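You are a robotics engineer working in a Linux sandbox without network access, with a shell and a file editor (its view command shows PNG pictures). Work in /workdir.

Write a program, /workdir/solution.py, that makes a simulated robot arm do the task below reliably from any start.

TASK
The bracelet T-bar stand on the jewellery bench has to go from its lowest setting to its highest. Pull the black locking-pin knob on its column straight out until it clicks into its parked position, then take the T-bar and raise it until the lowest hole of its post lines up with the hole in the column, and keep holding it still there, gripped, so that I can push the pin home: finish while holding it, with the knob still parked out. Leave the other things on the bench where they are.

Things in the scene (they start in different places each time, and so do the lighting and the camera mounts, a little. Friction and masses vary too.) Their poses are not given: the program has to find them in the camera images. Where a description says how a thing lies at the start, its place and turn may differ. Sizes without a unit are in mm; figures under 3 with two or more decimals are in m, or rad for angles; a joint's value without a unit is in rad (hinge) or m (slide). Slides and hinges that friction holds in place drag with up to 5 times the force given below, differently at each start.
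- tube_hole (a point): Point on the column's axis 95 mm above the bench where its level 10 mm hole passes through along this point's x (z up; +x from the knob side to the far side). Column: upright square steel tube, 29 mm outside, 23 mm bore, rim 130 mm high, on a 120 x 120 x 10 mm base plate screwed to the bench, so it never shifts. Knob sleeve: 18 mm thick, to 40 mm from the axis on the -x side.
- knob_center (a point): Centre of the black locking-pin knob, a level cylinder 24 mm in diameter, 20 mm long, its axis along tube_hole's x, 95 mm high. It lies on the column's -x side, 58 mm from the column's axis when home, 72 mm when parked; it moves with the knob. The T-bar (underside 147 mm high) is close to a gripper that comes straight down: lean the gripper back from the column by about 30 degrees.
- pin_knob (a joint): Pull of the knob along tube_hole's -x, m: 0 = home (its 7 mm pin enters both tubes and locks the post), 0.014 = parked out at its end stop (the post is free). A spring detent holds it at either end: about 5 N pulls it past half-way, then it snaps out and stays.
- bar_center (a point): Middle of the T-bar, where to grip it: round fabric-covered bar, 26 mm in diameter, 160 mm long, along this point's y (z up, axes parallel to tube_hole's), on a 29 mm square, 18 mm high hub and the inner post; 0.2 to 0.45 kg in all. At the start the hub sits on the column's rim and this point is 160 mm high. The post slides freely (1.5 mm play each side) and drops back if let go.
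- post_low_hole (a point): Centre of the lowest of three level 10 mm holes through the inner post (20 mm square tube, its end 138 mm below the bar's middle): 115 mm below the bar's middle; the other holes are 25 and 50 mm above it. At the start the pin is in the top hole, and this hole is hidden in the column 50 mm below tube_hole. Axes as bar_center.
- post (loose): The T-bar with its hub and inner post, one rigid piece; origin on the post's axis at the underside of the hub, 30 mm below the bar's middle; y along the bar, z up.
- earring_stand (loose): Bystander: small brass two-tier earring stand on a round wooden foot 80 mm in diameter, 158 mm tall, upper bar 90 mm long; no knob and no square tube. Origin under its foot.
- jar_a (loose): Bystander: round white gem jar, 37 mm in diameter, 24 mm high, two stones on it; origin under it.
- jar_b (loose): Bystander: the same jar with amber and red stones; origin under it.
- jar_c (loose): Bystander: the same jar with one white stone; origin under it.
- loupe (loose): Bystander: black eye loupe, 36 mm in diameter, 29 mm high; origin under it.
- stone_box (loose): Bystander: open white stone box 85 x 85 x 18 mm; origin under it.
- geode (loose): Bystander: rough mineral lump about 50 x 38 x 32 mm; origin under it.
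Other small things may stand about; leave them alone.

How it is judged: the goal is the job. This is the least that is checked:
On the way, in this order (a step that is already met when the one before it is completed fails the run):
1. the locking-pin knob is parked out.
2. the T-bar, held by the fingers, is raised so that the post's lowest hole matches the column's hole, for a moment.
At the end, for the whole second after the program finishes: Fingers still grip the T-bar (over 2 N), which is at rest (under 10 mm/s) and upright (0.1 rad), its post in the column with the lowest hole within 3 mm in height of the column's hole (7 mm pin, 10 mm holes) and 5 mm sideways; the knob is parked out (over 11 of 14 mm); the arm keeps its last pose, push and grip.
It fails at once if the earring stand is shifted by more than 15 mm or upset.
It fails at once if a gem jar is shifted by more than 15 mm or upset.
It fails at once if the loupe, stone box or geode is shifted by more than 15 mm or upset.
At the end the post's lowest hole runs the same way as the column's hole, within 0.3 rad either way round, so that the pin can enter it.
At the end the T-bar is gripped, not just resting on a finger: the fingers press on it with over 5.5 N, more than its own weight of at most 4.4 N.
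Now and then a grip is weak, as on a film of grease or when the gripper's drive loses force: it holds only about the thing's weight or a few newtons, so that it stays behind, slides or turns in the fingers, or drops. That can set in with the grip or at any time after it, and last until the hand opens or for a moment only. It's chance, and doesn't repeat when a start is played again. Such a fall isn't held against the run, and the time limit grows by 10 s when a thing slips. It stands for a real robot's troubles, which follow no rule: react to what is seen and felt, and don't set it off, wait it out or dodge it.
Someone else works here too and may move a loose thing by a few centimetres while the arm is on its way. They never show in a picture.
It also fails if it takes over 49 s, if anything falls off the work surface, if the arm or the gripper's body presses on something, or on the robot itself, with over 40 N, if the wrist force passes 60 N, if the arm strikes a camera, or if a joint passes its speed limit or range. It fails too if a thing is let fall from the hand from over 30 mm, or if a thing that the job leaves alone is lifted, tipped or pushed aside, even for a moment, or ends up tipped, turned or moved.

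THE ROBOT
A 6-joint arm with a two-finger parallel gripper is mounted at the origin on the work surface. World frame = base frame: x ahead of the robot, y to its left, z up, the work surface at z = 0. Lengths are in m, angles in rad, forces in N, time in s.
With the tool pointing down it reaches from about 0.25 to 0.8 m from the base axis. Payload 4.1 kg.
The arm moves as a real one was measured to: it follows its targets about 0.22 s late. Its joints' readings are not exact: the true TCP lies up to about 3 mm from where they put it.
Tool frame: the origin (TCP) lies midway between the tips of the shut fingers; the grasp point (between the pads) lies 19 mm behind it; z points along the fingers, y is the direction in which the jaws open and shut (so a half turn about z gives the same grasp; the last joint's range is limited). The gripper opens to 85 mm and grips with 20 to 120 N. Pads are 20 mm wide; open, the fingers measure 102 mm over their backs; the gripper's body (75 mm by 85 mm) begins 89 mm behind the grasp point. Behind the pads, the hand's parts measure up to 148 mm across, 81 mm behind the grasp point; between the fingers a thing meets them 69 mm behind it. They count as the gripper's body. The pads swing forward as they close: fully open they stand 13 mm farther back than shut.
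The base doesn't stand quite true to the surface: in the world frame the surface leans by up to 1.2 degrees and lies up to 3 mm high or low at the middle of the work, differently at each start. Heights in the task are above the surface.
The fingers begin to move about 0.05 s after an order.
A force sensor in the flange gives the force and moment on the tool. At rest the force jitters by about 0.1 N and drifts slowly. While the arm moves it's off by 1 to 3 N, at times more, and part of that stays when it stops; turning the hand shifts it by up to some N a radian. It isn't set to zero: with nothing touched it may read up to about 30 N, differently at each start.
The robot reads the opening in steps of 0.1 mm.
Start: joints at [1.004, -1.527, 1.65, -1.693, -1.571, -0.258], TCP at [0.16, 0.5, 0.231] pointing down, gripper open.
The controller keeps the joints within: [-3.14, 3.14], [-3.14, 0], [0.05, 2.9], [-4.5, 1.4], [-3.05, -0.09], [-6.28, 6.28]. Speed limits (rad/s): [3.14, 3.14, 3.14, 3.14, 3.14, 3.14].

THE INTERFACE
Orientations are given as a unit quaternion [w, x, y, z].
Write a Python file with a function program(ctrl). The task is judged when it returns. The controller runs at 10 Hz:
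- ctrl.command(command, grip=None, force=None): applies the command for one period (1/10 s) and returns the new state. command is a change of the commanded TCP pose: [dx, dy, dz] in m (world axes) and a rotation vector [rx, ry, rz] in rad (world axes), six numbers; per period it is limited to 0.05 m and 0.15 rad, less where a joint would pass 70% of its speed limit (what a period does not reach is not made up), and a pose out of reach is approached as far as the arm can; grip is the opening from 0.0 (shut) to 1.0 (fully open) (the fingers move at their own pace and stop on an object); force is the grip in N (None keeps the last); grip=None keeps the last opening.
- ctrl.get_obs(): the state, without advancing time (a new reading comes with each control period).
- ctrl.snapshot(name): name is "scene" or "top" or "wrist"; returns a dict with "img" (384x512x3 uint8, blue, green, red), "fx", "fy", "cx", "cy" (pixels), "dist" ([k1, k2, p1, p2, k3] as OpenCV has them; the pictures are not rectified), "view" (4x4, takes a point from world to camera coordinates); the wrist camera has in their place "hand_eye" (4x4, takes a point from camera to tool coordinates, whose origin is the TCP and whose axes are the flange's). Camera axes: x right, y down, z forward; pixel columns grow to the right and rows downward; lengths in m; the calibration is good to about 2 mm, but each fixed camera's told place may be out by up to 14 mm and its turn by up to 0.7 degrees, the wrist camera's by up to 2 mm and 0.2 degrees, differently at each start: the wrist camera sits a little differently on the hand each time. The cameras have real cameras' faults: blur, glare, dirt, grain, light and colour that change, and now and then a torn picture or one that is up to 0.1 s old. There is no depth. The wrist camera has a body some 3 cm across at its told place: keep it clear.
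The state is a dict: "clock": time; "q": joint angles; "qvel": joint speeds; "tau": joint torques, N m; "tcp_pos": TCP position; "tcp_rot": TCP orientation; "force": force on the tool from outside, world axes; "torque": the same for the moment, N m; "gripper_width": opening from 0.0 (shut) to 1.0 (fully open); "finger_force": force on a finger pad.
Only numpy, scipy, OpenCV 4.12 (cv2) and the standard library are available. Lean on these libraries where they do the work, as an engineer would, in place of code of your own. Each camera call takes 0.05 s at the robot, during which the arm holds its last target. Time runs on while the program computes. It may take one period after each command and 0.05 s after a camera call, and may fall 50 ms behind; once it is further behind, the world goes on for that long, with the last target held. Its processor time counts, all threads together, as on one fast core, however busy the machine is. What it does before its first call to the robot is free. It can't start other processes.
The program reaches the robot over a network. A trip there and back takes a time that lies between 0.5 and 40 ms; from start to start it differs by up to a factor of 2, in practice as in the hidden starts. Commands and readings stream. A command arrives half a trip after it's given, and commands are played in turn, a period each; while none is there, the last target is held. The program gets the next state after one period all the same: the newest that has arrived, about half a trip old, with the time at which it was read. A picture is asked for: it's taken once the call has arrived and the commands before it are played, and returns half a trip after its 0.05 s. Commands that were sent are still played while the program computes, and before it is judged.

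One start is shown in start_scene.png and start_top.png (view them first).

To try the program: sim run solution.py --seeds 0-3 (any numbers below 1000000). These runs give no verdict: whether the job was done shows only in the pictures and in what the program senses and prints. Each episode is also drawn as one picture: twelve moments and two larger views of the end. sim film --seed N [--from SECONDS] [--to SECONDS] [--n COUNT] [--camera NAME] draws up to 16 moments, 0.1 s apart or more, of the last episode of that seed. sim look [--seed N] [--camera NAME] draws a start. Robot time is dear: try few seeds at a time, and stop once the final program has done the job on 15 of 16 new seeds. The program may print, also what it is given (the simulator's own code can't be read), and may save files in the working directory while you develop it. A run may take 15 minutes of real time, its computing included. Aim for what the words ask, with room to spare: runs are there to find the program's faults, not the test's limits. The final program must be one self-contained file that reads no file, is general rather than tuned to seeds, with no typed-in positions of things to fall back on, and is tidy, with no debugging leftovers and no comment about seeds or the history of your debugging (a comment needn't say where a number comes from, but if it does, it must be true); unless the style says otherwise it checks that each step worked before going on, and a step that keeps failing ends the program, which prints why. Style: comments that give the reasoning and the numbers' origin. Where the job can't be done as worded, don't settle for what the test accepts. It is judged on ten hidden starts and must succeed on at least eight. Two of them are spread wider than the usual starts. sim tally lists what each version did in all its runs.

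View /workdir/start_scene.png

View /workdir/start_top.png

```bash
cd /workdir; ls -la; sim --help; sim run --help; sim look --help; sim film --help; nproc; python3 -c "import cv2,scipy;print(cv2.__version__,scipy.__version__)"
```

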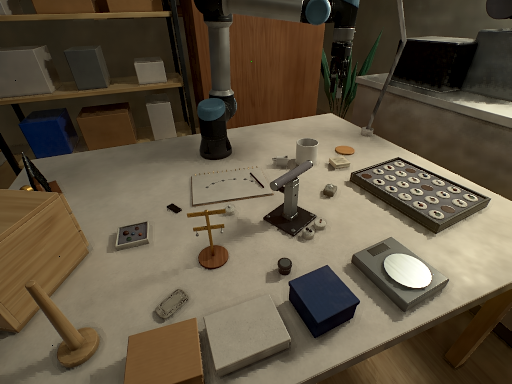

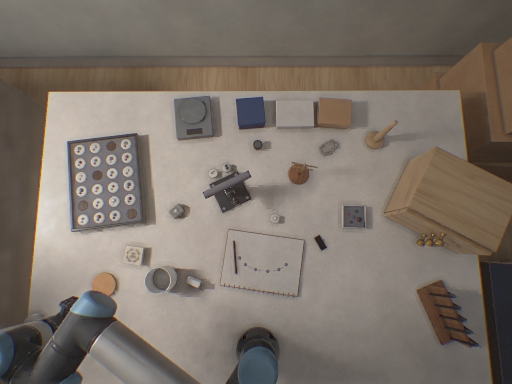

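```text
total 492
drwxr-xr-x  3 agent agent   4096 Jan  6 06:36 .
drwxr-xr-x 23 root  root    4096 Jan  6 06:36 ..
drwxr-xr-x  2 agent agent   4096 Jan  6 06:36 pics
-rw-r--r--  1 agent agent 246171 Jan  1  1970 start_scene.png
-rw-r--r--  1 agent agent 240707 Jan  1  1970 start_top.png
usage: sim [-h] {run,look,film,tally} ...

positional arguments:
  {run,look,film,tally}

options:
  -h, --help            show this help message and exit
usage: sim run [-h] [--seeds SEEDS] [--film] program

positional arguments:
  program

options:
  -h, --help     show this help message and exit
  --seeds SEEDS
  --film
usage: sim look [-h] [--seed SEED] [--camera CAMERA]

options:
  -h, --help       show this help message and exit
  --seed SEED
  --camera CAMERA
usage: sim film [-h] [--seed SEED] [--from START] [--to STOP] [--n N]
                [--camera CAMERA]

options:
  -h, --help       show this help message and exit
  --seed SEED
  --from START
  --to STOP
  --n N
  --camera CAMERA
4
4.12.0 1.16.1
```

```bash
cd /workdir; for s in 0 1 2 3 4 5 6 7; do sim look --seed $s --camera top; done; sim look --seed 0 --camera wrist; sim look --seed 0; ls pics; sim tally
```

```text
picture: /workdir/pics/look_1.png
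picture: /workdir/pics/look_2.png
picture: /workdir/pics/look_3.png
picture: /workdir/pics/look_4.png
picture: /workdir/pics/look_5.png
picture: /workdir/pics/look_6.png
picture: /workdir/pics/look_7.png
picture: /workdir/pics/look_8.png
picture: /workdir/pics/look_9.png
picture: /workdir/pics/look_10.png
look_1.png
look_10.png
look_2.png
look_3.png
look_4.png
look_5.png
look_6.png
look_7.png
look_8.png
look_9.png
no runs yet
```

```bash
cd /workdir; python3 -c "
import cv2,numpy as np
im=[cv2.imread(f'pics/look_{i}.png') for i in range(1,11)]
print([i.shape for i in im])
c=[cv2.resize(i[80:340,100:420],None,fx=1.5,fy=1.5,interpolation=cv2.INTER_CUBIC) for i in im[:8]]
cv2.imwrite('m.png',np.vstack([np.hstack(c[:4]),np.hstack(c[4:])]))
cv2.imwrite('m2.png',np.hstack(im[8:]))
"
```

View /workdir/m.png

View /workdir/m2.png

```text
[(384, 512, 3), (384, 512, 3), (384, 512, 3), (384, 512, 3), (384, 512, 3), (384, 512, 3), (384, 512, 3), (384, 512, 3), (384, 512, 3), (384, 512, 3)]
```

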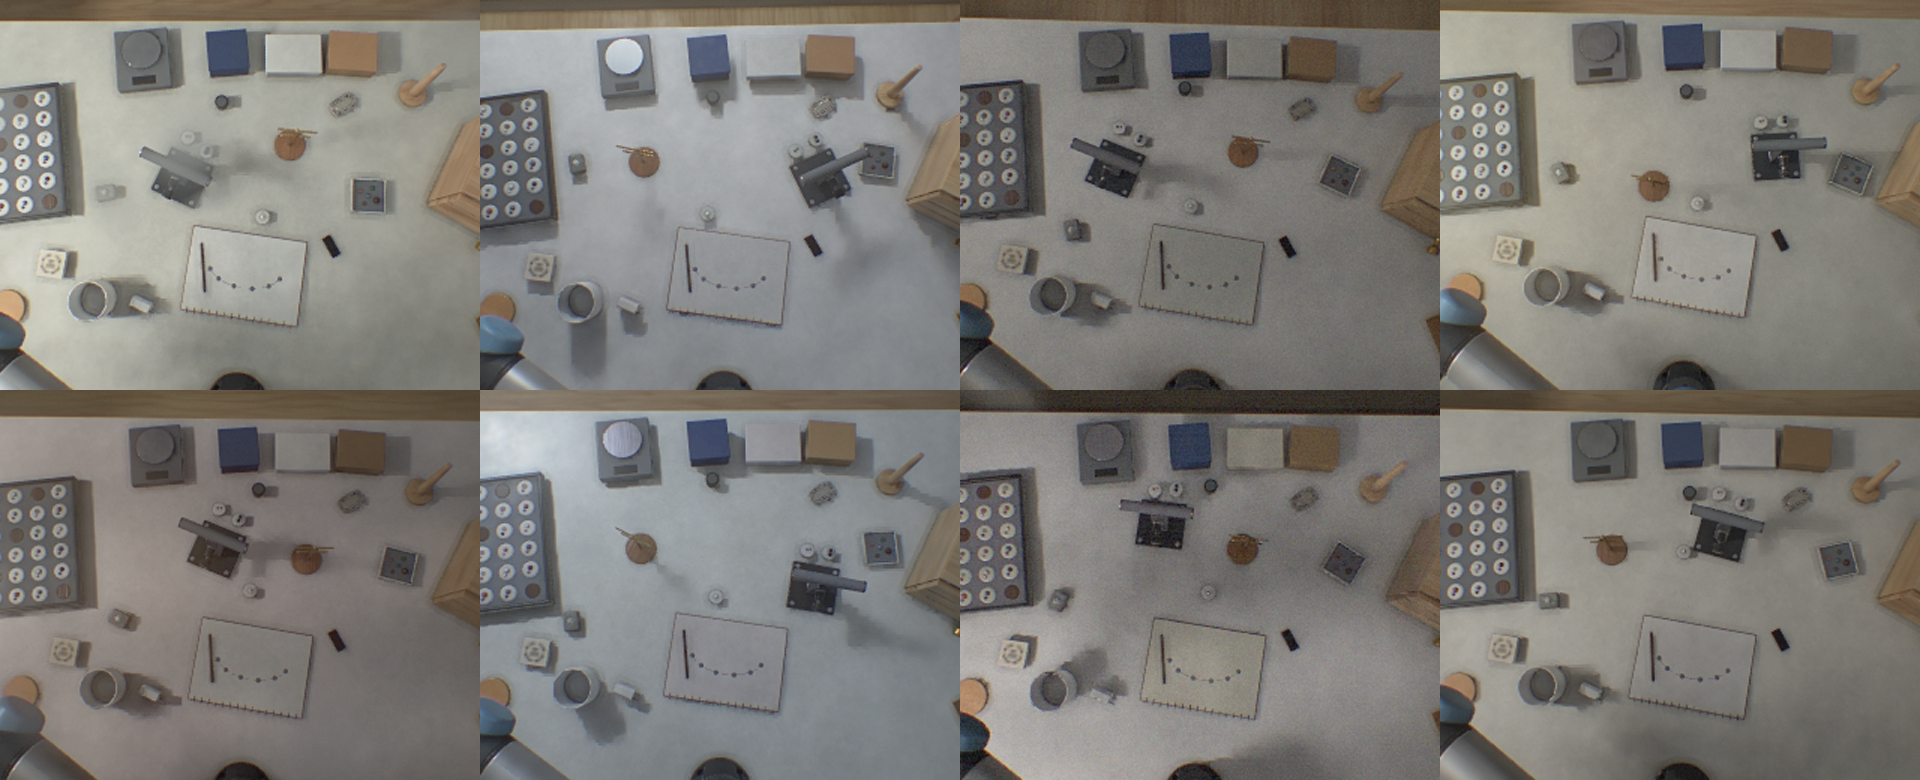

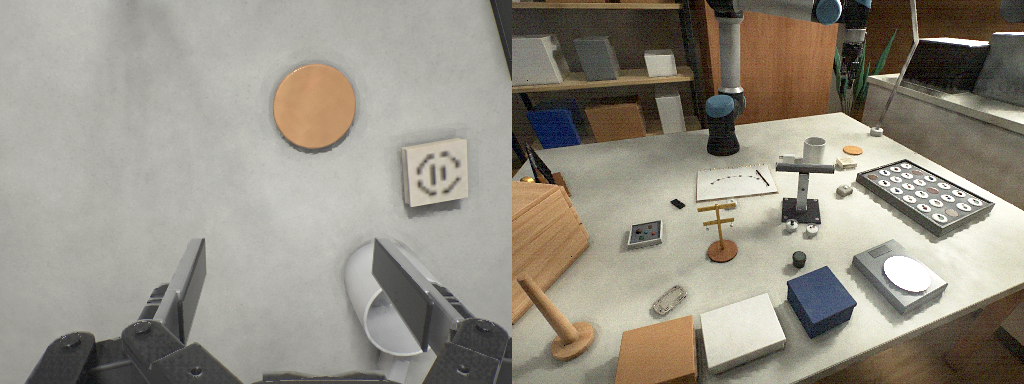

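```bash
cd /workdir; mkdir -p data; cat > probe.py <<'E'
import numpy as np, pickle
def program(ctrl):
    np.set_printoptions(precision=4,suppress=True)
    o=ctrl.get_obs(); print(o)
    d={}
    for n in ("top","scene","wrist"):
        s=ctrl.snapshot(n); d[n]=s
        print(n,{k:v for k,v in s.items() if k!='img'})
    pickle.dump(d,open('/workdir/data/probe.pkl','wb'))
E
sim run probe.py --seeds 0; ls data
```

```text
seed 0: ran (1.56 s)
  peaks (forces smoothed over 0.04 s; joint_speed as a share of its limit): {'wrist_N': 0.04, 'joint_speed': 0.0}
  printed:
    {'clock': 0.0, 'q': array([ 1.0039, -1.5271,  1.6496, -1.6932, -1.5708, -0.2581]), 'qvel': array([ 0.0004, -0.0005, -0.0014, -0.0004, -0.0019,  0.    ]), 'tau': array([  0.0264, -25.2474, -22.9061,  -2.5586,  -0.0202,   0.0234]), 'tcp_pos': array([0.1596, 0.5002, 0.2312]), 'tcp_rot': array([ 0.    ,  0.8074,  0.59  , -0.    ]), 'force': array([  7.0555,  13.5719, -22.7336]), 'torque': array([ 0.3413, -0.4257, -0.1469]), 'finger_force': 0.0, 'gripper_width': 1.000526932084309}
    top {'fx': 330.01599999999996, 'fy': 330.01599999999996, 'cx': 255.5, 'cy': 191.5, 'dist': array([-0.,  0.,  0.,  0.,  0.]), 'view': array([[-0.013 , -0.9999, -0.0099,  0.0131],
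           [-0.9853,  0.0145, -0.1705,  0.5675],
           [ 0.1706,  0.0076, -0.9853,  1.1661],
           [ 0.    ,  0.    ,  0.    ,  1.    ]])}
    scene {'fx': 265.7422222222222, 'fy': 265.7422222222222, 'cx': 255.5, 'cy': 191.5, 'dist': array([ 0.001 , -0.0002,  0.    ,  0.    ,  0.    ]), 'view': array([[ 0.3496,  0.9367,  0.0183, -0.2072],
           [ 0.5256, -0.1799, -0.8315, -0.18  ],
           [-0.7756,  0.3003, -0.5552,  1.2463],
           [ 0.    ,  0.    ,  0.    ,  1.    ]])}
    wrist {'fx': 369.136, 'fy': 369.12, 'cx': 256.492, 'cy': 195.996, 'dist': array([ 0.0055, -0.0467, -0.0002, -0.0003,  0.0321]), 'hand_eye': array([[-0.0012, -0.9671, -0.2543,  0.0759],
           [ 1.    , -0.0009, -0.0015, -0.0155],
           [ 0.0012, -0.2543,  0.9671, -0.1888],
           [ 0.    ,  0.    ,  0.    ,  1.    ]])}
1 run
probe.pkl
```

```bash
cd /workdir; for s in $(seq 8 31); do sim look --seed $s --camera top >/dev/null; done; cat > coarse.py <<'E'
import numpy as np, cv2
def project(cam,P):
    V=cam['view']; p=P@V[:3,:3].T+V[:3,3]
    x,y=p[...,0]/p[...,2],p[...,1]/p[...,2]
    k1,k2,p1,p2,k3=cam['dist']; r=x*x+y*y; g=1+r*(k1+r*(k2+r*k3))
    return np.stack([cam['fx']*(x*g+2*p1*x*y+p2*(r+2*x*x))+cam['cx'],cam['fy']*(y*g+p1*(r+2*y*y)+2*p2*x*y)+cam['cy']],-1)
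def cands(cam,n=4):
    c=0.004
    xs=np.arange(0.2,0.9,c); ys=np.arange(-0.52,0.52,c)
    X,Y=np.meshgrid(xs,ys,indexing='ij')
    uv=project(cam,np.stack([X,Y,X*0+0.01],-1)).astype(np.float32)
    g=np.log(cv2.GaussianBlur(cam['img'].max(2).astype(np.float32),(0,0),0.7)+10)
    m=cv2.remap(g,uv[...,0],uv[...,1],cv2.INTER_LINEAR,borderMode=cv2.BORDER_REPLICATE)
    k=np.arange(-25,26)*c; KX,KY=np.meshgrid(k,k,indexing='ij')
    yaws=np.radians(np.arange(-45,45,6)); S=[]
    for a in yaws:
        s=[]
        for q in range(4):
            b=a+q*np.pi/2
            u=KX*np.cos(b)+KY*np.sin(b); v=-KX*np.sin(b)+KY*np.cos(b)
            i=((u>0.046)&(u<0.058)&(abs(v)<0.058))*1.; o=((u>0.062)&(u<0.074)&(abs(v)<0.058))*1.
            s.append(cv2.filter2D(m,-1,(o/o.sum()-i/i.sum()).astype(np.float32)))
        S.append(np.sqrt(np.maximum(s,0)).mean(0))
    S=np.array(S); B=S.max(0); A=S.argmax(0); out=[]
    for _ in range(n):
        i,j=np.unravel_index(B.argmax(),B.shape); out.append((xs[i],ys[j],yaws[A[i,j]],B[i,j]))
        B[np.hypot(X-xs[i],Y-ys[j])<0.05]=0
    return out
E
python3 -c "
import pickle,cv2,numpy as np
from coarse import *
cam=pickle.load(open('data/probe.pkl','rb'))['top']
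T=[]
for i in list(range(1,9))+list(range(11,35)):
    cam['img']=im=cv2.imread(f'pics/look_{i}.png'); c=cands(cam); print(i,np.round(c[:2],2).tolist())
    u=project(cam,np.array([c[0][0],c[0][1],0.01])); cv2.circle(im,tuple(u.astype(int)),2,(0,0,255),-1)
    T.append(im[90:270,120:400])
cv2.imwrite('m.png',np.vstack([np.hstack(T[i:i+6]) for i in range(2,32,6)]))
"
```

View /workdir/m.png

```text
1 [[0.55, 0.14, -0.47, 0.53], [0.63, 0.46, 0.05, 0.42]]
2 [[0.54, -0.26, 0.37, 0.67], [0.72, 0.49, 0.05, 0.5]]
3 [[0.58, 0.2, -0.37, 0.78], [0.75, 0.46, -0.05, 0.51]]
4 [[0.6, -0.25, 0.05, 0.71], [0.9, -0.03, -0.05, 0.6]]
5 [[0.6, 0.05, -0.37, 0.67], [0.86, -0.02, 0.16, 0.43]]
6 [[0.5, -0.24, -0.16, 0.7], [0.48, 0.45, 0.16, 0.42]]
7 [[0.66, 0.09, -0.16, 0.73], [0.52, 0.45, 0.05, 0.47]]
8 [[0.64, -0.12, -0.26, 0.72], [0.53, 0.42, 0.05, 0.49]]
11 [[0.46, 0.3, 0.26, 0.68], [0.88, 0.01, 0.05, 0.42]]
12 [[0.51, -0.18, 0.26, 0.74], [0.44, -0.19, -0.16, 0.48]]
13 [[0.6, 0.03, -0.37, 0.73], [0.9, 0.0, -0.05, 0.53]]
14 [[0.46, 0.2, -0.37, 0.62], [0.49, 0.41, 0.05, 0.41]]
15 [[0.52, -0.24, -0.26, 0.7], [0.82, -0.02, 0.05, 0.47]]
16 [[0.53, -0.07, -0.26, 0.67], [0.74, 0.47, 0.05, 0.43]]
17 [[0.69, -0.09, 0.26, 0.72], [0.9, 0.0, -0.05, 0.5]]
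18 [[0.6, 0.12, -0.47, 0.67], [0.76, 0.46, 0.16, 0.49]]
19 [[0.55, -0.32, -0.16, 0.71], [0.71, 0.46, 0.16, 0.49]]
20 [[0.64, 0.07, -0.16, 0.78], [0.54, 0.43, 0.05, 0.51]]
21 [[0.56, -0.11, -0.37, 0.74], [0.77, 0.44, 0.16, 0.49]]
22 [[0.63, -0.14, -0.37, 0.68], [0.62, 0.47, 0.05, 0.43]]
23 [[0.64, -0.23, 0.05, 0.68], [0.9, -0.01, -0.05, 0.46]]
24 [[0.62, 0.11, -0.37, 0.73], [0.72, 0.51, -0.16, 0.48]]
25 [[0.59, -0.1, 0.16, 0.69], [0.52, 0.43, 0.05, 0.5]]
26 [[0.53, 0.26, -0.37, 0.59], [0.9, -0.01, -0.05, 0.53]]
27 [[0.52, -0.24, -0.05, 0.78], [0.53, 0.42, 0.05, 0.5]]
28 [[0.57, -0.02, -0.05, 0.71], [0.74, 0.48, 0.05, 0.47]]
29 [[0.59, 0.09, -0.05, 0.7], [0.76, 0.46, 0.16, 0.48]]
30 [[0.59, -0.13, -0.16, 0.73], [0.2, 0.52, -0.79, 0.57]]
31 [[0.52, 0.24, -0.47, 0.68], [0.51, 0.42, 0.05, 0.48]]
32 [[0.56, 0.05, -0.16, 0.72], [0.51, 0.42, 0.05, 0.48]]
33 [[0.44, 0.24, 0.16, 0.69], [0.71, 0.48, -0.05, 0.46]]
34 [[0.6, -0.24, -0.05, 0.66], [0.74, 0.47, -0.05, 0.42]]
```

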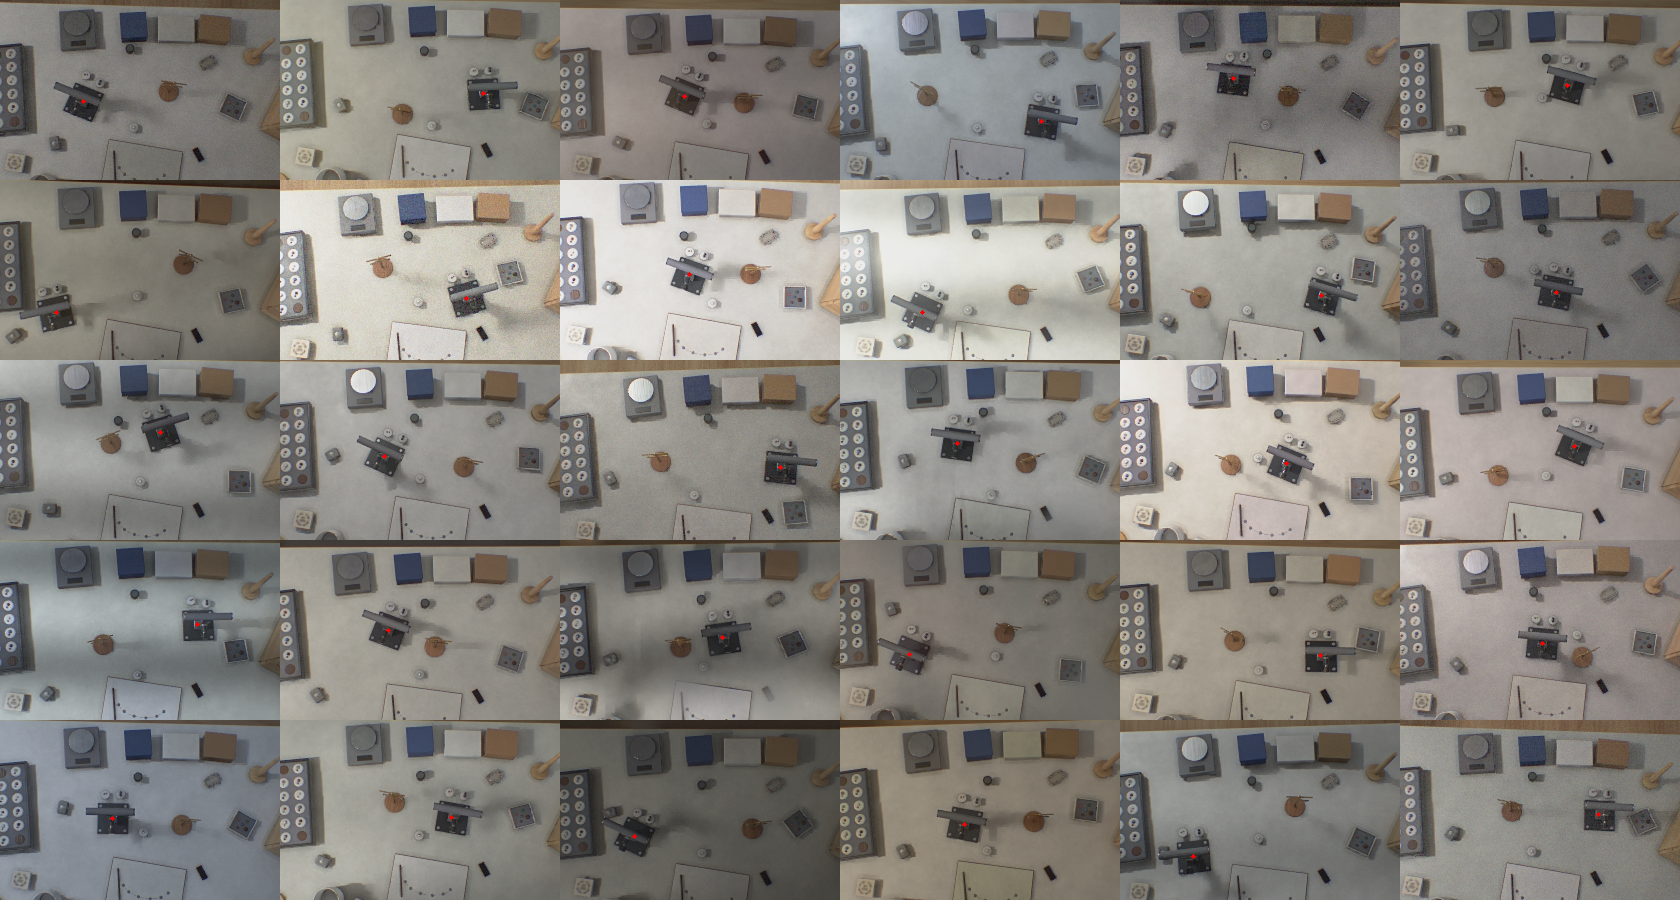

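```bash
cd /workdir; cat coarse.py > probe.py; cat >> probe.py <<'E'
import pickle,time
from scipy.spatial.transform import Rotation as Rot
def quat(q): return Rot.from_quat([q[1],q[2],q[3],q[0]])
def program(ctrl):
    np.set_printoptions(precision=4,suppress=True)
    o=ctrl.get_obs(); cmd=[o['tcp_pos'].copy(),quat(o['tcp_rot'])]
    D=[]
    def snap(n):
        s=ctrl.snapshot(n); o=ctrl.get_obs(); s['obs']=o; s['name']=n
        if n=='wrist':
            T=np.eye(4);T[:3,:3]=quat(o['tcp_rot']).as_matrix();T[:3,3]=o['tcp_pos']; s['view']=np.linalg.inv(T@s['hand_eye'])
        D.append(s); return s
    def move(p,R,T,grip=None):
        n=int(T*10); dp=p-cmd[0]; dr=(R*cmd[1].inv()).as_rotvec(); s0=0
        for i in range(1,n+1):
            s=(1-np.cos(np.pi*i/n))/2
            o=ctrl.command(np.r_[dp,dr]*(s-s0),grip); s0=s
        cmd[:]=[p,R]
        for i in range(6):
            o=ctrl.command(np.zeros(6)); print(round(o['clock'],2),(o['tcp_pos']-p)*1000,o['force'],o['gripper_width'])
    x,y,a,_=cands(snap('top'))[0]; snap('scene'); print(x,y,a)
    Z=Rot.from_euler('z',a); c=np.array([x,y,0])
    def ori(lean,turn=0): return Z*Rot.from_euler('z',turn)*Rot.from_euler('y',-lean)*Rot.from_euler('x',np.pi)
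    move(c+Z.apply([-0.05,0,0.25]),ori(0),2.5,0.65); snap('wrist')
    move(c+Z.apply([-0.13,0,0.19]),ori(np.radians(40)),1.2); snap('wrist')
    move(c+Z.apply([-0.09,0,0.15]),ori(np.radians(30)),0.8); snap('wrist')
    move(c+Z.apply([-0.10,0,0.23]),ori(np.radians(15)),0.8)
    move(c+Z.apply([0,0,0.21]),ori(0,np.pi/2*np.sign(y)),2); snap('wrist');snap('scene');print(ctrl.get_obs()['q'])
    pickle.dump(D,open('/workdir/data/p_%d_%d.pkl'%(x*1000,y*1000),'wb'))
E
sim run probe.py --seeds 0-1 | head -60; ls data; python3 -c "
import pickle,cv2,numpy as np,glob
R=[]
for f in sorted(glob.glob('data/p_*')):
    D=pickle.load(open(f,'rb')); R.append(np.hstack([d['img'] for d in D if d['name']=='wrist']))
cv2.imwrite('m.png',np.vstack(R))"
```

View /workdir/m.png

```text
seed 0: ran (12.34 s, 0.14 s of it while the program computed)
  peaks (forces smoothed over 0.04 s; joint_speed as a share of its limit): {'wrist_N': 0.77, 'joint_speed': 0.43}
  printed:
    0.5480000000000003 0.13600000000000056 -0.47123889803846897
    2.9 [-4.7821  4.9184 -0.2346] [ 13.0578   3.7517 -22.6923] 0.6504098360655738
    3.0 [-2.0716  2.1415 -0.1463] [ 12.4055   3.5833 -22.8282] 0.6504098360655738
    3.1 [-0.8672  0.885  -0.0756] [ 12.8768   4.5073 -22.948 ] 0.6504098360655738
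    3.2 [-0.3472  0.3532 -0.0307] [ 12.4446   3.9046 -23.0071] 0.6504098360655738
    3.3 [-0.1408  0.1426 -0.0121] [ 12.525    4.0865 -23.0007] 0.6504098360655738
    3.4 [-0.0568  0.0585  0.0008] [ 12.4136   4.0556 -22.8656] 0.6504098360655738
    4.78 [ 4.6162 -1.6716  2.4897] [ 11.1364   4.1249 -18.6109] 0.6504098360655738
    4.88 [ 1.9956 -0.6482  0.9376] [ 11.6056   4.162  -17.9878] 0.6504098360655738
    4.98 [ 0.8408 -0.2213  0.3841] [ 11.8323   4.378  -18.0152] 0.6504098360655738
    5.08 [ 0.3268 -0.0777  0.1367] [ 11.775    4.2291 -17.8824] 0.6504098360655738
    5.18 [ 0.1285 -0.0281  0.0579] [ 11.7205   4.1525 -17.8434] 0.6504098360655738
    5.28 [ 0.0511 -0.0087  0.0217] [ 11.8118   4.1022 -17.7413] 0.6504098360655738
    6.27 [-4.1212  2.1116  4.5925] [ 11.5272   3.7187 -18.9254] 0.6504098360655738
    6.37 [-1.8071  0.8774  2.0541] [ 11.9279   4.0749 -18.7373] 0.6504098360655738
    6.47 [-0.7503  0.3404  0.8434] [ 11.5612   4.1865 -18.5195] 0.6504098360655738
    6.57 [-0.2888  0.1373  0.3549] [ 11.5693   4.0069 -18.8058] 0.6504098360655738
    6.67 [-0.1242  0.0517  0.1361] [ 11.7477   4.2419 -18.6792] 0.6504098360655738
    6.77 [-0.0535  0.0219  0.0519] [ 11.6679   4.3156 -18.6462] 0.6504098360655738
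    7.76 [ 1.9859 -0.4828 -9.5712] [ 12.6772   4.1424 -20.1902] 0.6504098360655738
    7.86 [ 1.0571 -0.2477 -4.1718] [ 13.1145   3.7347 -20.2866] 0.6504098360655738
    7.96 [ 0.4886 -0.1178 -1.729 ] [ 12.5345   3.7903 -21.1508] 0.6504098360655738
    8.06 [ 0.208  -0.0548 -0.7055] [ 12.8514   3.9388 -21.3747] 0.6504098360655738
    8.16 [ 0.0877 -0.0177 -0.2764] [ 12.7196   3.8839 -21.2396] 0.6504098360655738
    8.26 [ 0.0317 -0.0061 -0.1161] [ 12.9815   3.8763 -21.1514] 0.6504098360655738
    10.36 [-1.9111  0.9795  0.4749] [  8.1051  12.9433 -22.5729] 0.6504098360655738
    10.46 [-0.8306  0.4238  0.1604] [  8.0105  13.7342 -22.9028] 0.6504098360655738
    10.56 [-0.341   0.1757  0.0544] [  7.6578  13.7852 -22.5822] 0.6504098360655738
    10.66 [-0.1306  0.072   0.0235] [  8.0584  13.417  -22.5754] 0.6504098360655738
    10.76 [-0.056   0.0303  0.0142] [  7.6196  13.4881 -22.5079] 0.6504098360655738
    10.86 [-0.0234  0.0128  0.0064] [  7.766   13.6662 -22.4715] 0.6504098360655738
    [ 0.0036 -1.4246  1.5911 -1.7373 -1.5708 -1.0958]
seed 1: ran (12.37 s, 0.21 s of it while the program computed)
  peaks (forces smoothed over 0.04 s; joint_speed as a share of its limit): {'wrist_N': 0.8, 'joint_speed': 0.46}
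  printed:
    0.5280000000000002 -0.23999999999999977 0.3665191429188092
    2.96 [-5.8069 14.3687 -0.2467] [ -2.7965 -14.0989  -5.6784] 0.6504098360655738
    3.06 [-3.5423  8.5885 -0.2292] [ -1.9908 -13.7603  -5.8554] 0.6504098360655738
    3.16 [-2.518   6.011  -0.1636] [ -1.9282 -13.381   -5.9844] 0.6504098360655738
    3.26 [-2.0797  4.9321 -0.1486] [ -1.9267 -13.1033  -5.9401] 0.6504098360655738
    3.36 [-1.9049  4.4883 -0.1211] [ -2.5447 -12.997   -5.9555] 0.6504098360655738
    3.46 [-1.8284  4.3085 -0.1072] [ -2.3636 -13.2453  -5.6921] 0.6504098360655738
    4.84 [1.8142 6.0595 2.2832] [ -3.5607 -14.159   -8.3859] 0.6504098360655738
    4.94 [-0.2878  4.9879  0.838 ] [ -3.5113 -14.2689  -8.4346] 0.6504098360655738
    5.04 [-1.1852  4.4827  0.2842] [ -3.6571 -14.0468  -8.1955] 0.6504098360655738
    5.14 [-1.5462  4.3117  0.0422] [ -3.2292 -14.1351  -8.051 ] 0.6504098360655738
    5.24 [-1.6853  4.2272 -0.0426] [ -3.5128 -13.7764  -8.1813] 0.6504098360655738
    5.34 [-1.7446  4.204  -0.0752] [ -3.3062 -13.8571  -8.1166] 0.6504098360655738
    6.33 [-5.9882  2.7563  4.155 ] [ -3.8146 -14.0441  -8.1306] 0.6504098360655738
    6.42 [-3.6192  3.6328  1.7874] [ -3.3458 -13.7194  -7.3818] 0.6504098360655738
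    6.53 [-2.5345  3.9905  0.6784] [ -3.3313 -14.5001  -7.5925] 0.6504098360655738
    6.62 [-2.0859  4.1201  0.2101] [ -3.3922 -13.9327  -7.4711] 0.6504098360655738
    6.72 [-1.9     4.1682  0.0268] [ -3.5711 -14.3098  -7.2108] 0.6504098360655738
    6.83 [-1.8295  4.1765 -0.0509] [ -3.6279 -14.0824  -7.2657] 0.6504098360655738
    7.8 [-0.4157  4.3516 -9.0756] [ -3.2121 -14.055   -5.8527] 0.6504098360655738
    7.9 [-1.0785  4.2443 -4.0019] [ -2.8777 -13.9822  -6.8006] 0.6504098360655738
    8.0 [-1.453   4.2238 -1.7242] [ -2.7136 -13.9238  -6.6078] 0.6504098360655738
p_528_-239.pkl
p_548_136.pkl
probe.pkl
```

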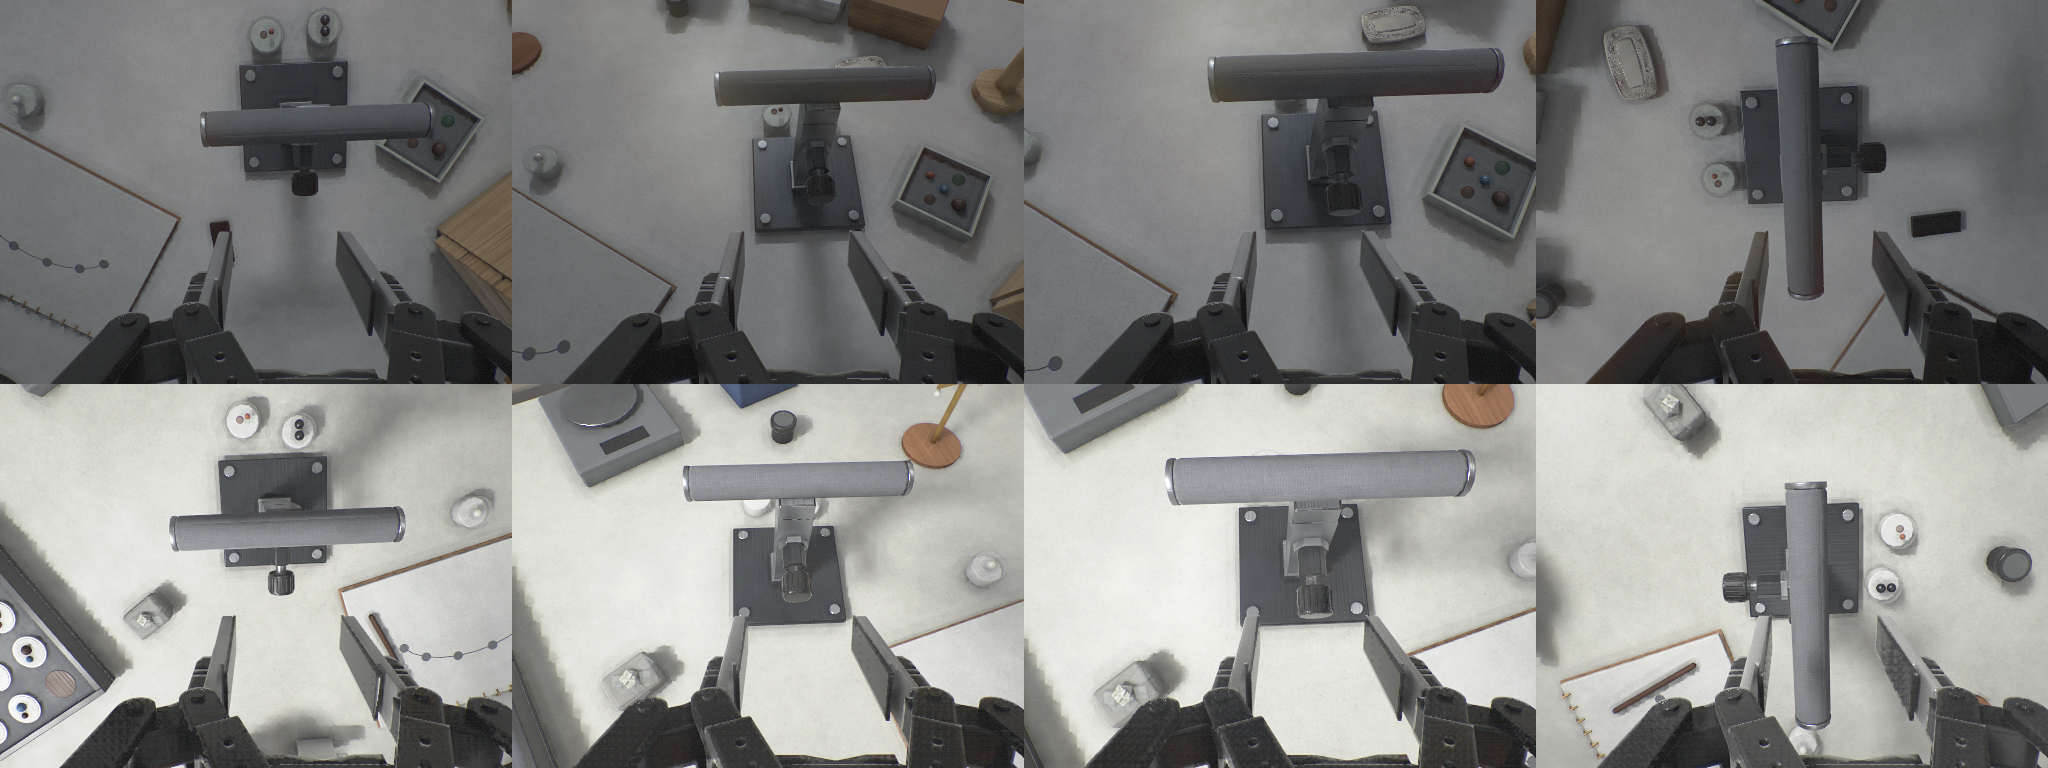

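```bash
cd /workdir; python3 -c "
import pickle,cv2,numpy as np,glob
R=[]
for f in sorted(glob.glob('data/p_*')):
    D=pickle.load(open(f,'rb')); W=[d['img'] for d in D if d['name']=='wrist']; S=D[-1]['img']
    g=lambda i:(255*(i/255.)**0.7).astype(np.uint8)
    z=lambda i:cv2.resize(g(i),(660,540),interpolation=cv2.INTER_CUBIC)
    R.append(np.hstack([z(W[0][20:245,165:440]),z(W[3][50:275,150:425]),z(S[120:270,130:313] if '-' in f else S[120:270,210:393])]))
cv2.imwrite('m.png',np.vstack(R))"
```

View /workdir/m.png

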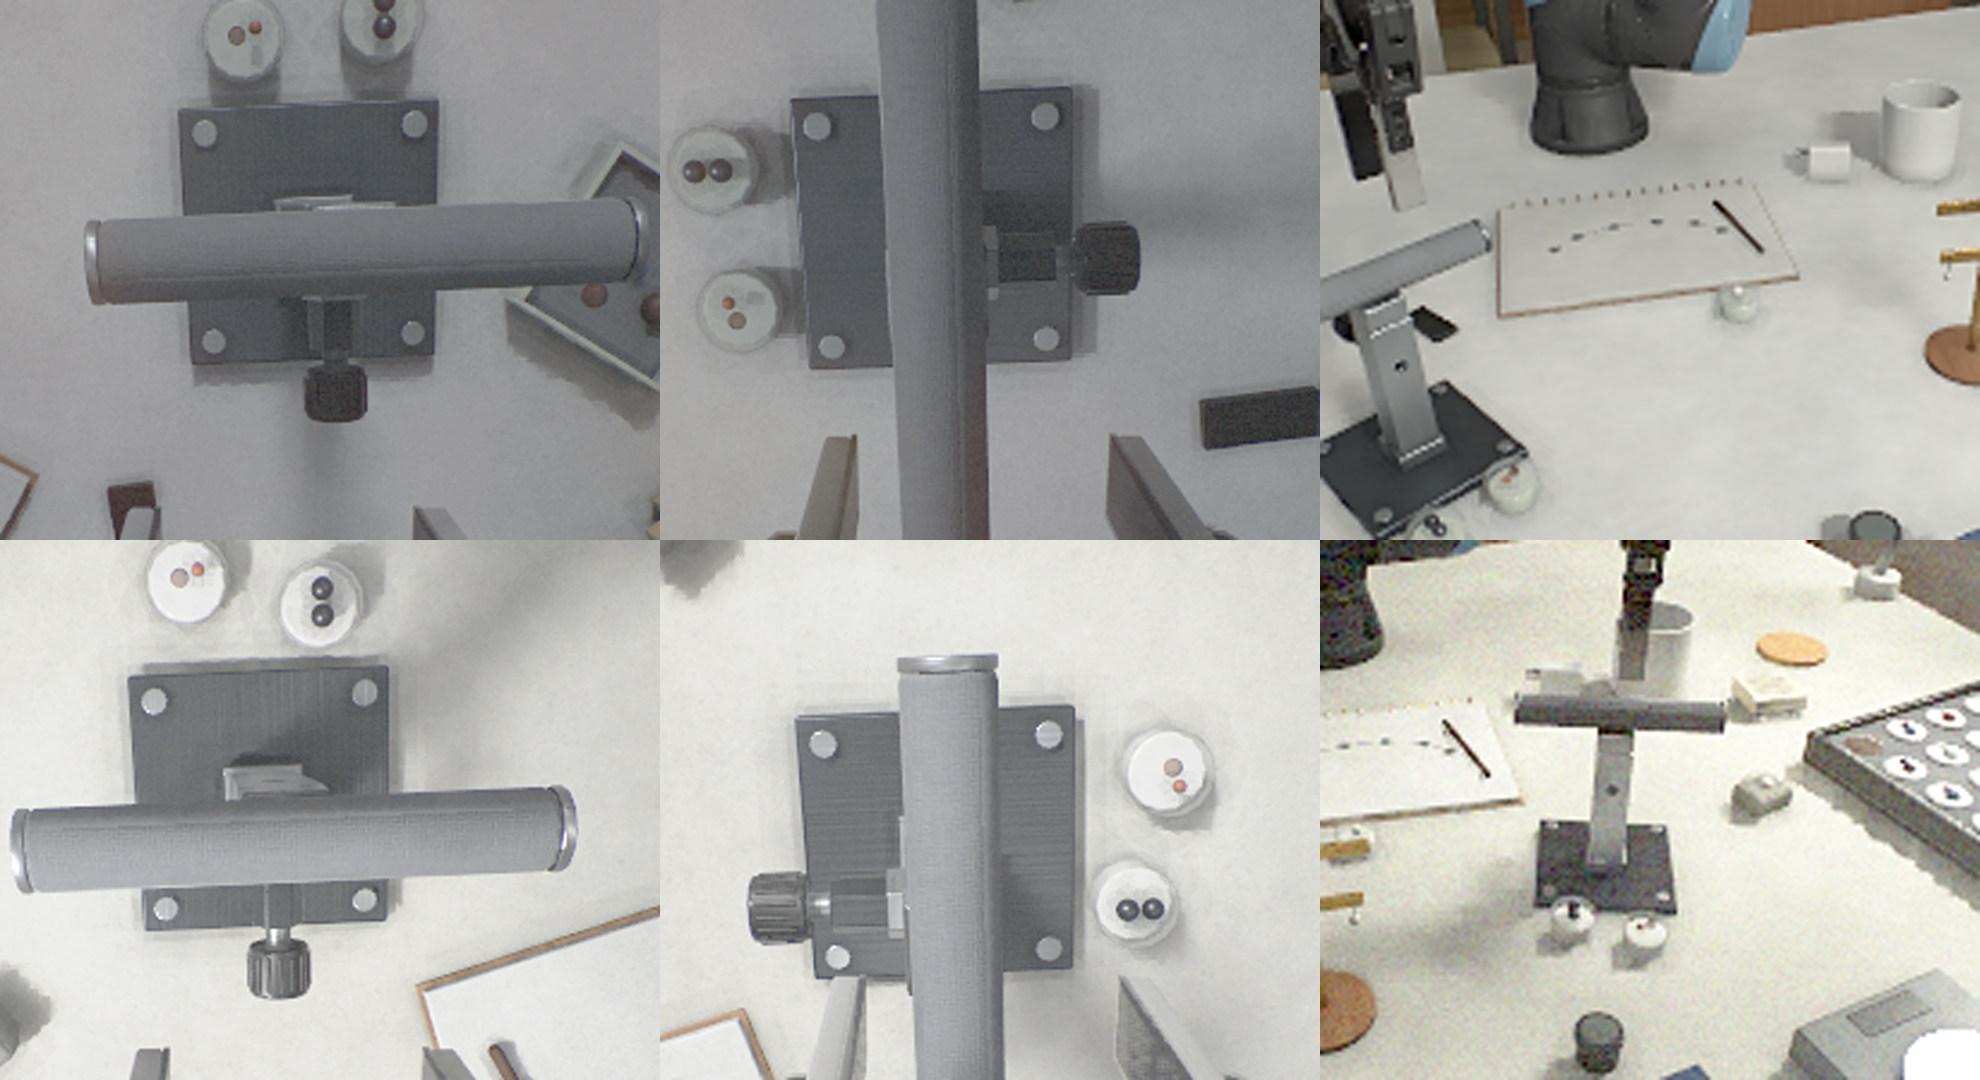

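```bash
cd /workdir; cat > meas.py <<'E'
import pickle,cv2,numpy as np,glob
from coarse import project
from scipy.optimize import least_squares
# screw heads: rough clicks refined by centroid, triangulated, against the plate's corners
clicks={'data/p_548_136.pkl':[[(229,86),(317,83),(233,173),(317,170)],[(228,153),(321,152),(233,228),(323,225)],[(223,138),(322,136),(229,228),(332,224)]],
'data/p_528_-239.pkl':[[(250,75),(338,72),(254,162),(337,159)],[(251,144),(343,143),(253,218),(342,215)],[(249,122),(348,119),(254,215),(354,211)]]}
for f,C in clicks.items():
    W=[d for d in pickle.load(open(f,'rb')) if d['name']=='wrist']; P=[]
    for k in range(4):
        uv=[]
        for w,c in zip(W,C):
            u,v=c[k]; g=w['img'].mean(2)[v-8:v+9,u-8:u+9]; m=g>(g[6:11,6:11].mean()+np.percentile(g,20))/2
            n,l,s,ce=cv2.connectedComponentsWithStats(m.astype(np.uint8)); j=l[8,8]; uv.append(ce[j]+[u-8,v-8]); 
            if w is W[0]: print('r mm',np.sqrt(s[j,4]/np.pi)*.425/.369)
        r=least_squares(lambda p:np.concatenate([project(w,p)-q for w,q in zip(W,uv)]),[.5,0,0],loss='cauchy',f_scale=.5); P.append(r.x); print(r.x.round(4),r.fun.round(1))
    P=np.array(P); print([np.linalg.norm(P[a]-P[b]).round(4) for a,b in((0,1),(2,3),(0,2),(1,3))])
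E
python3 meas.py
```

```text
r mm 6.130312741434342
[ 0.6049  0.1608 -0.0048] [ 0.1  0.  -0.2  8.9  3.9 -0. ]
r mm 6.198809981852437
[0.56   0.0645 0.0011] [ 5.4  0.1 -0.1  0.3  5.9 -0.5]
r mm 5.5898929044198535
[0.5155 0.2007 0.0136] [-0.1  0.1  0.5  0.2 -0.1 -0.3]
r mm 5.551994888436305
[0.4758 0.1125 0.0163] [ 0.2  0.1  0.   0.1 -0.2 -0.1]
[np.float64(0.1064), np.float64(0.0968), np.float64(0.0996), np.float64(0.0981)]
r mm 6.095775493416048
[ 0.5657 -0.195   0.0118] [-0.6 -0.   0.3 -0.1  0.   0.1]
r mm 6.2327763182047535
[ 0.6047 -0.2847  0.0075] [  0.3  -0.  -14.3  -0.2  -1.2   1. ]
r mm 5.627535706198941
[ 0.4774 -0.2333  0.0142] [-0.4 -0.   0.1 -0.   0.1  0. ]
r mm 5.551994888436305
[ 0.5153 -0.3212  0.014 ] [-0.7 -0.   0.2 -0.   0.   0. ]
[np.float64(0.098), np.float64(0.0957), np.float64(0.0963), np.float64(0.0968)]
```

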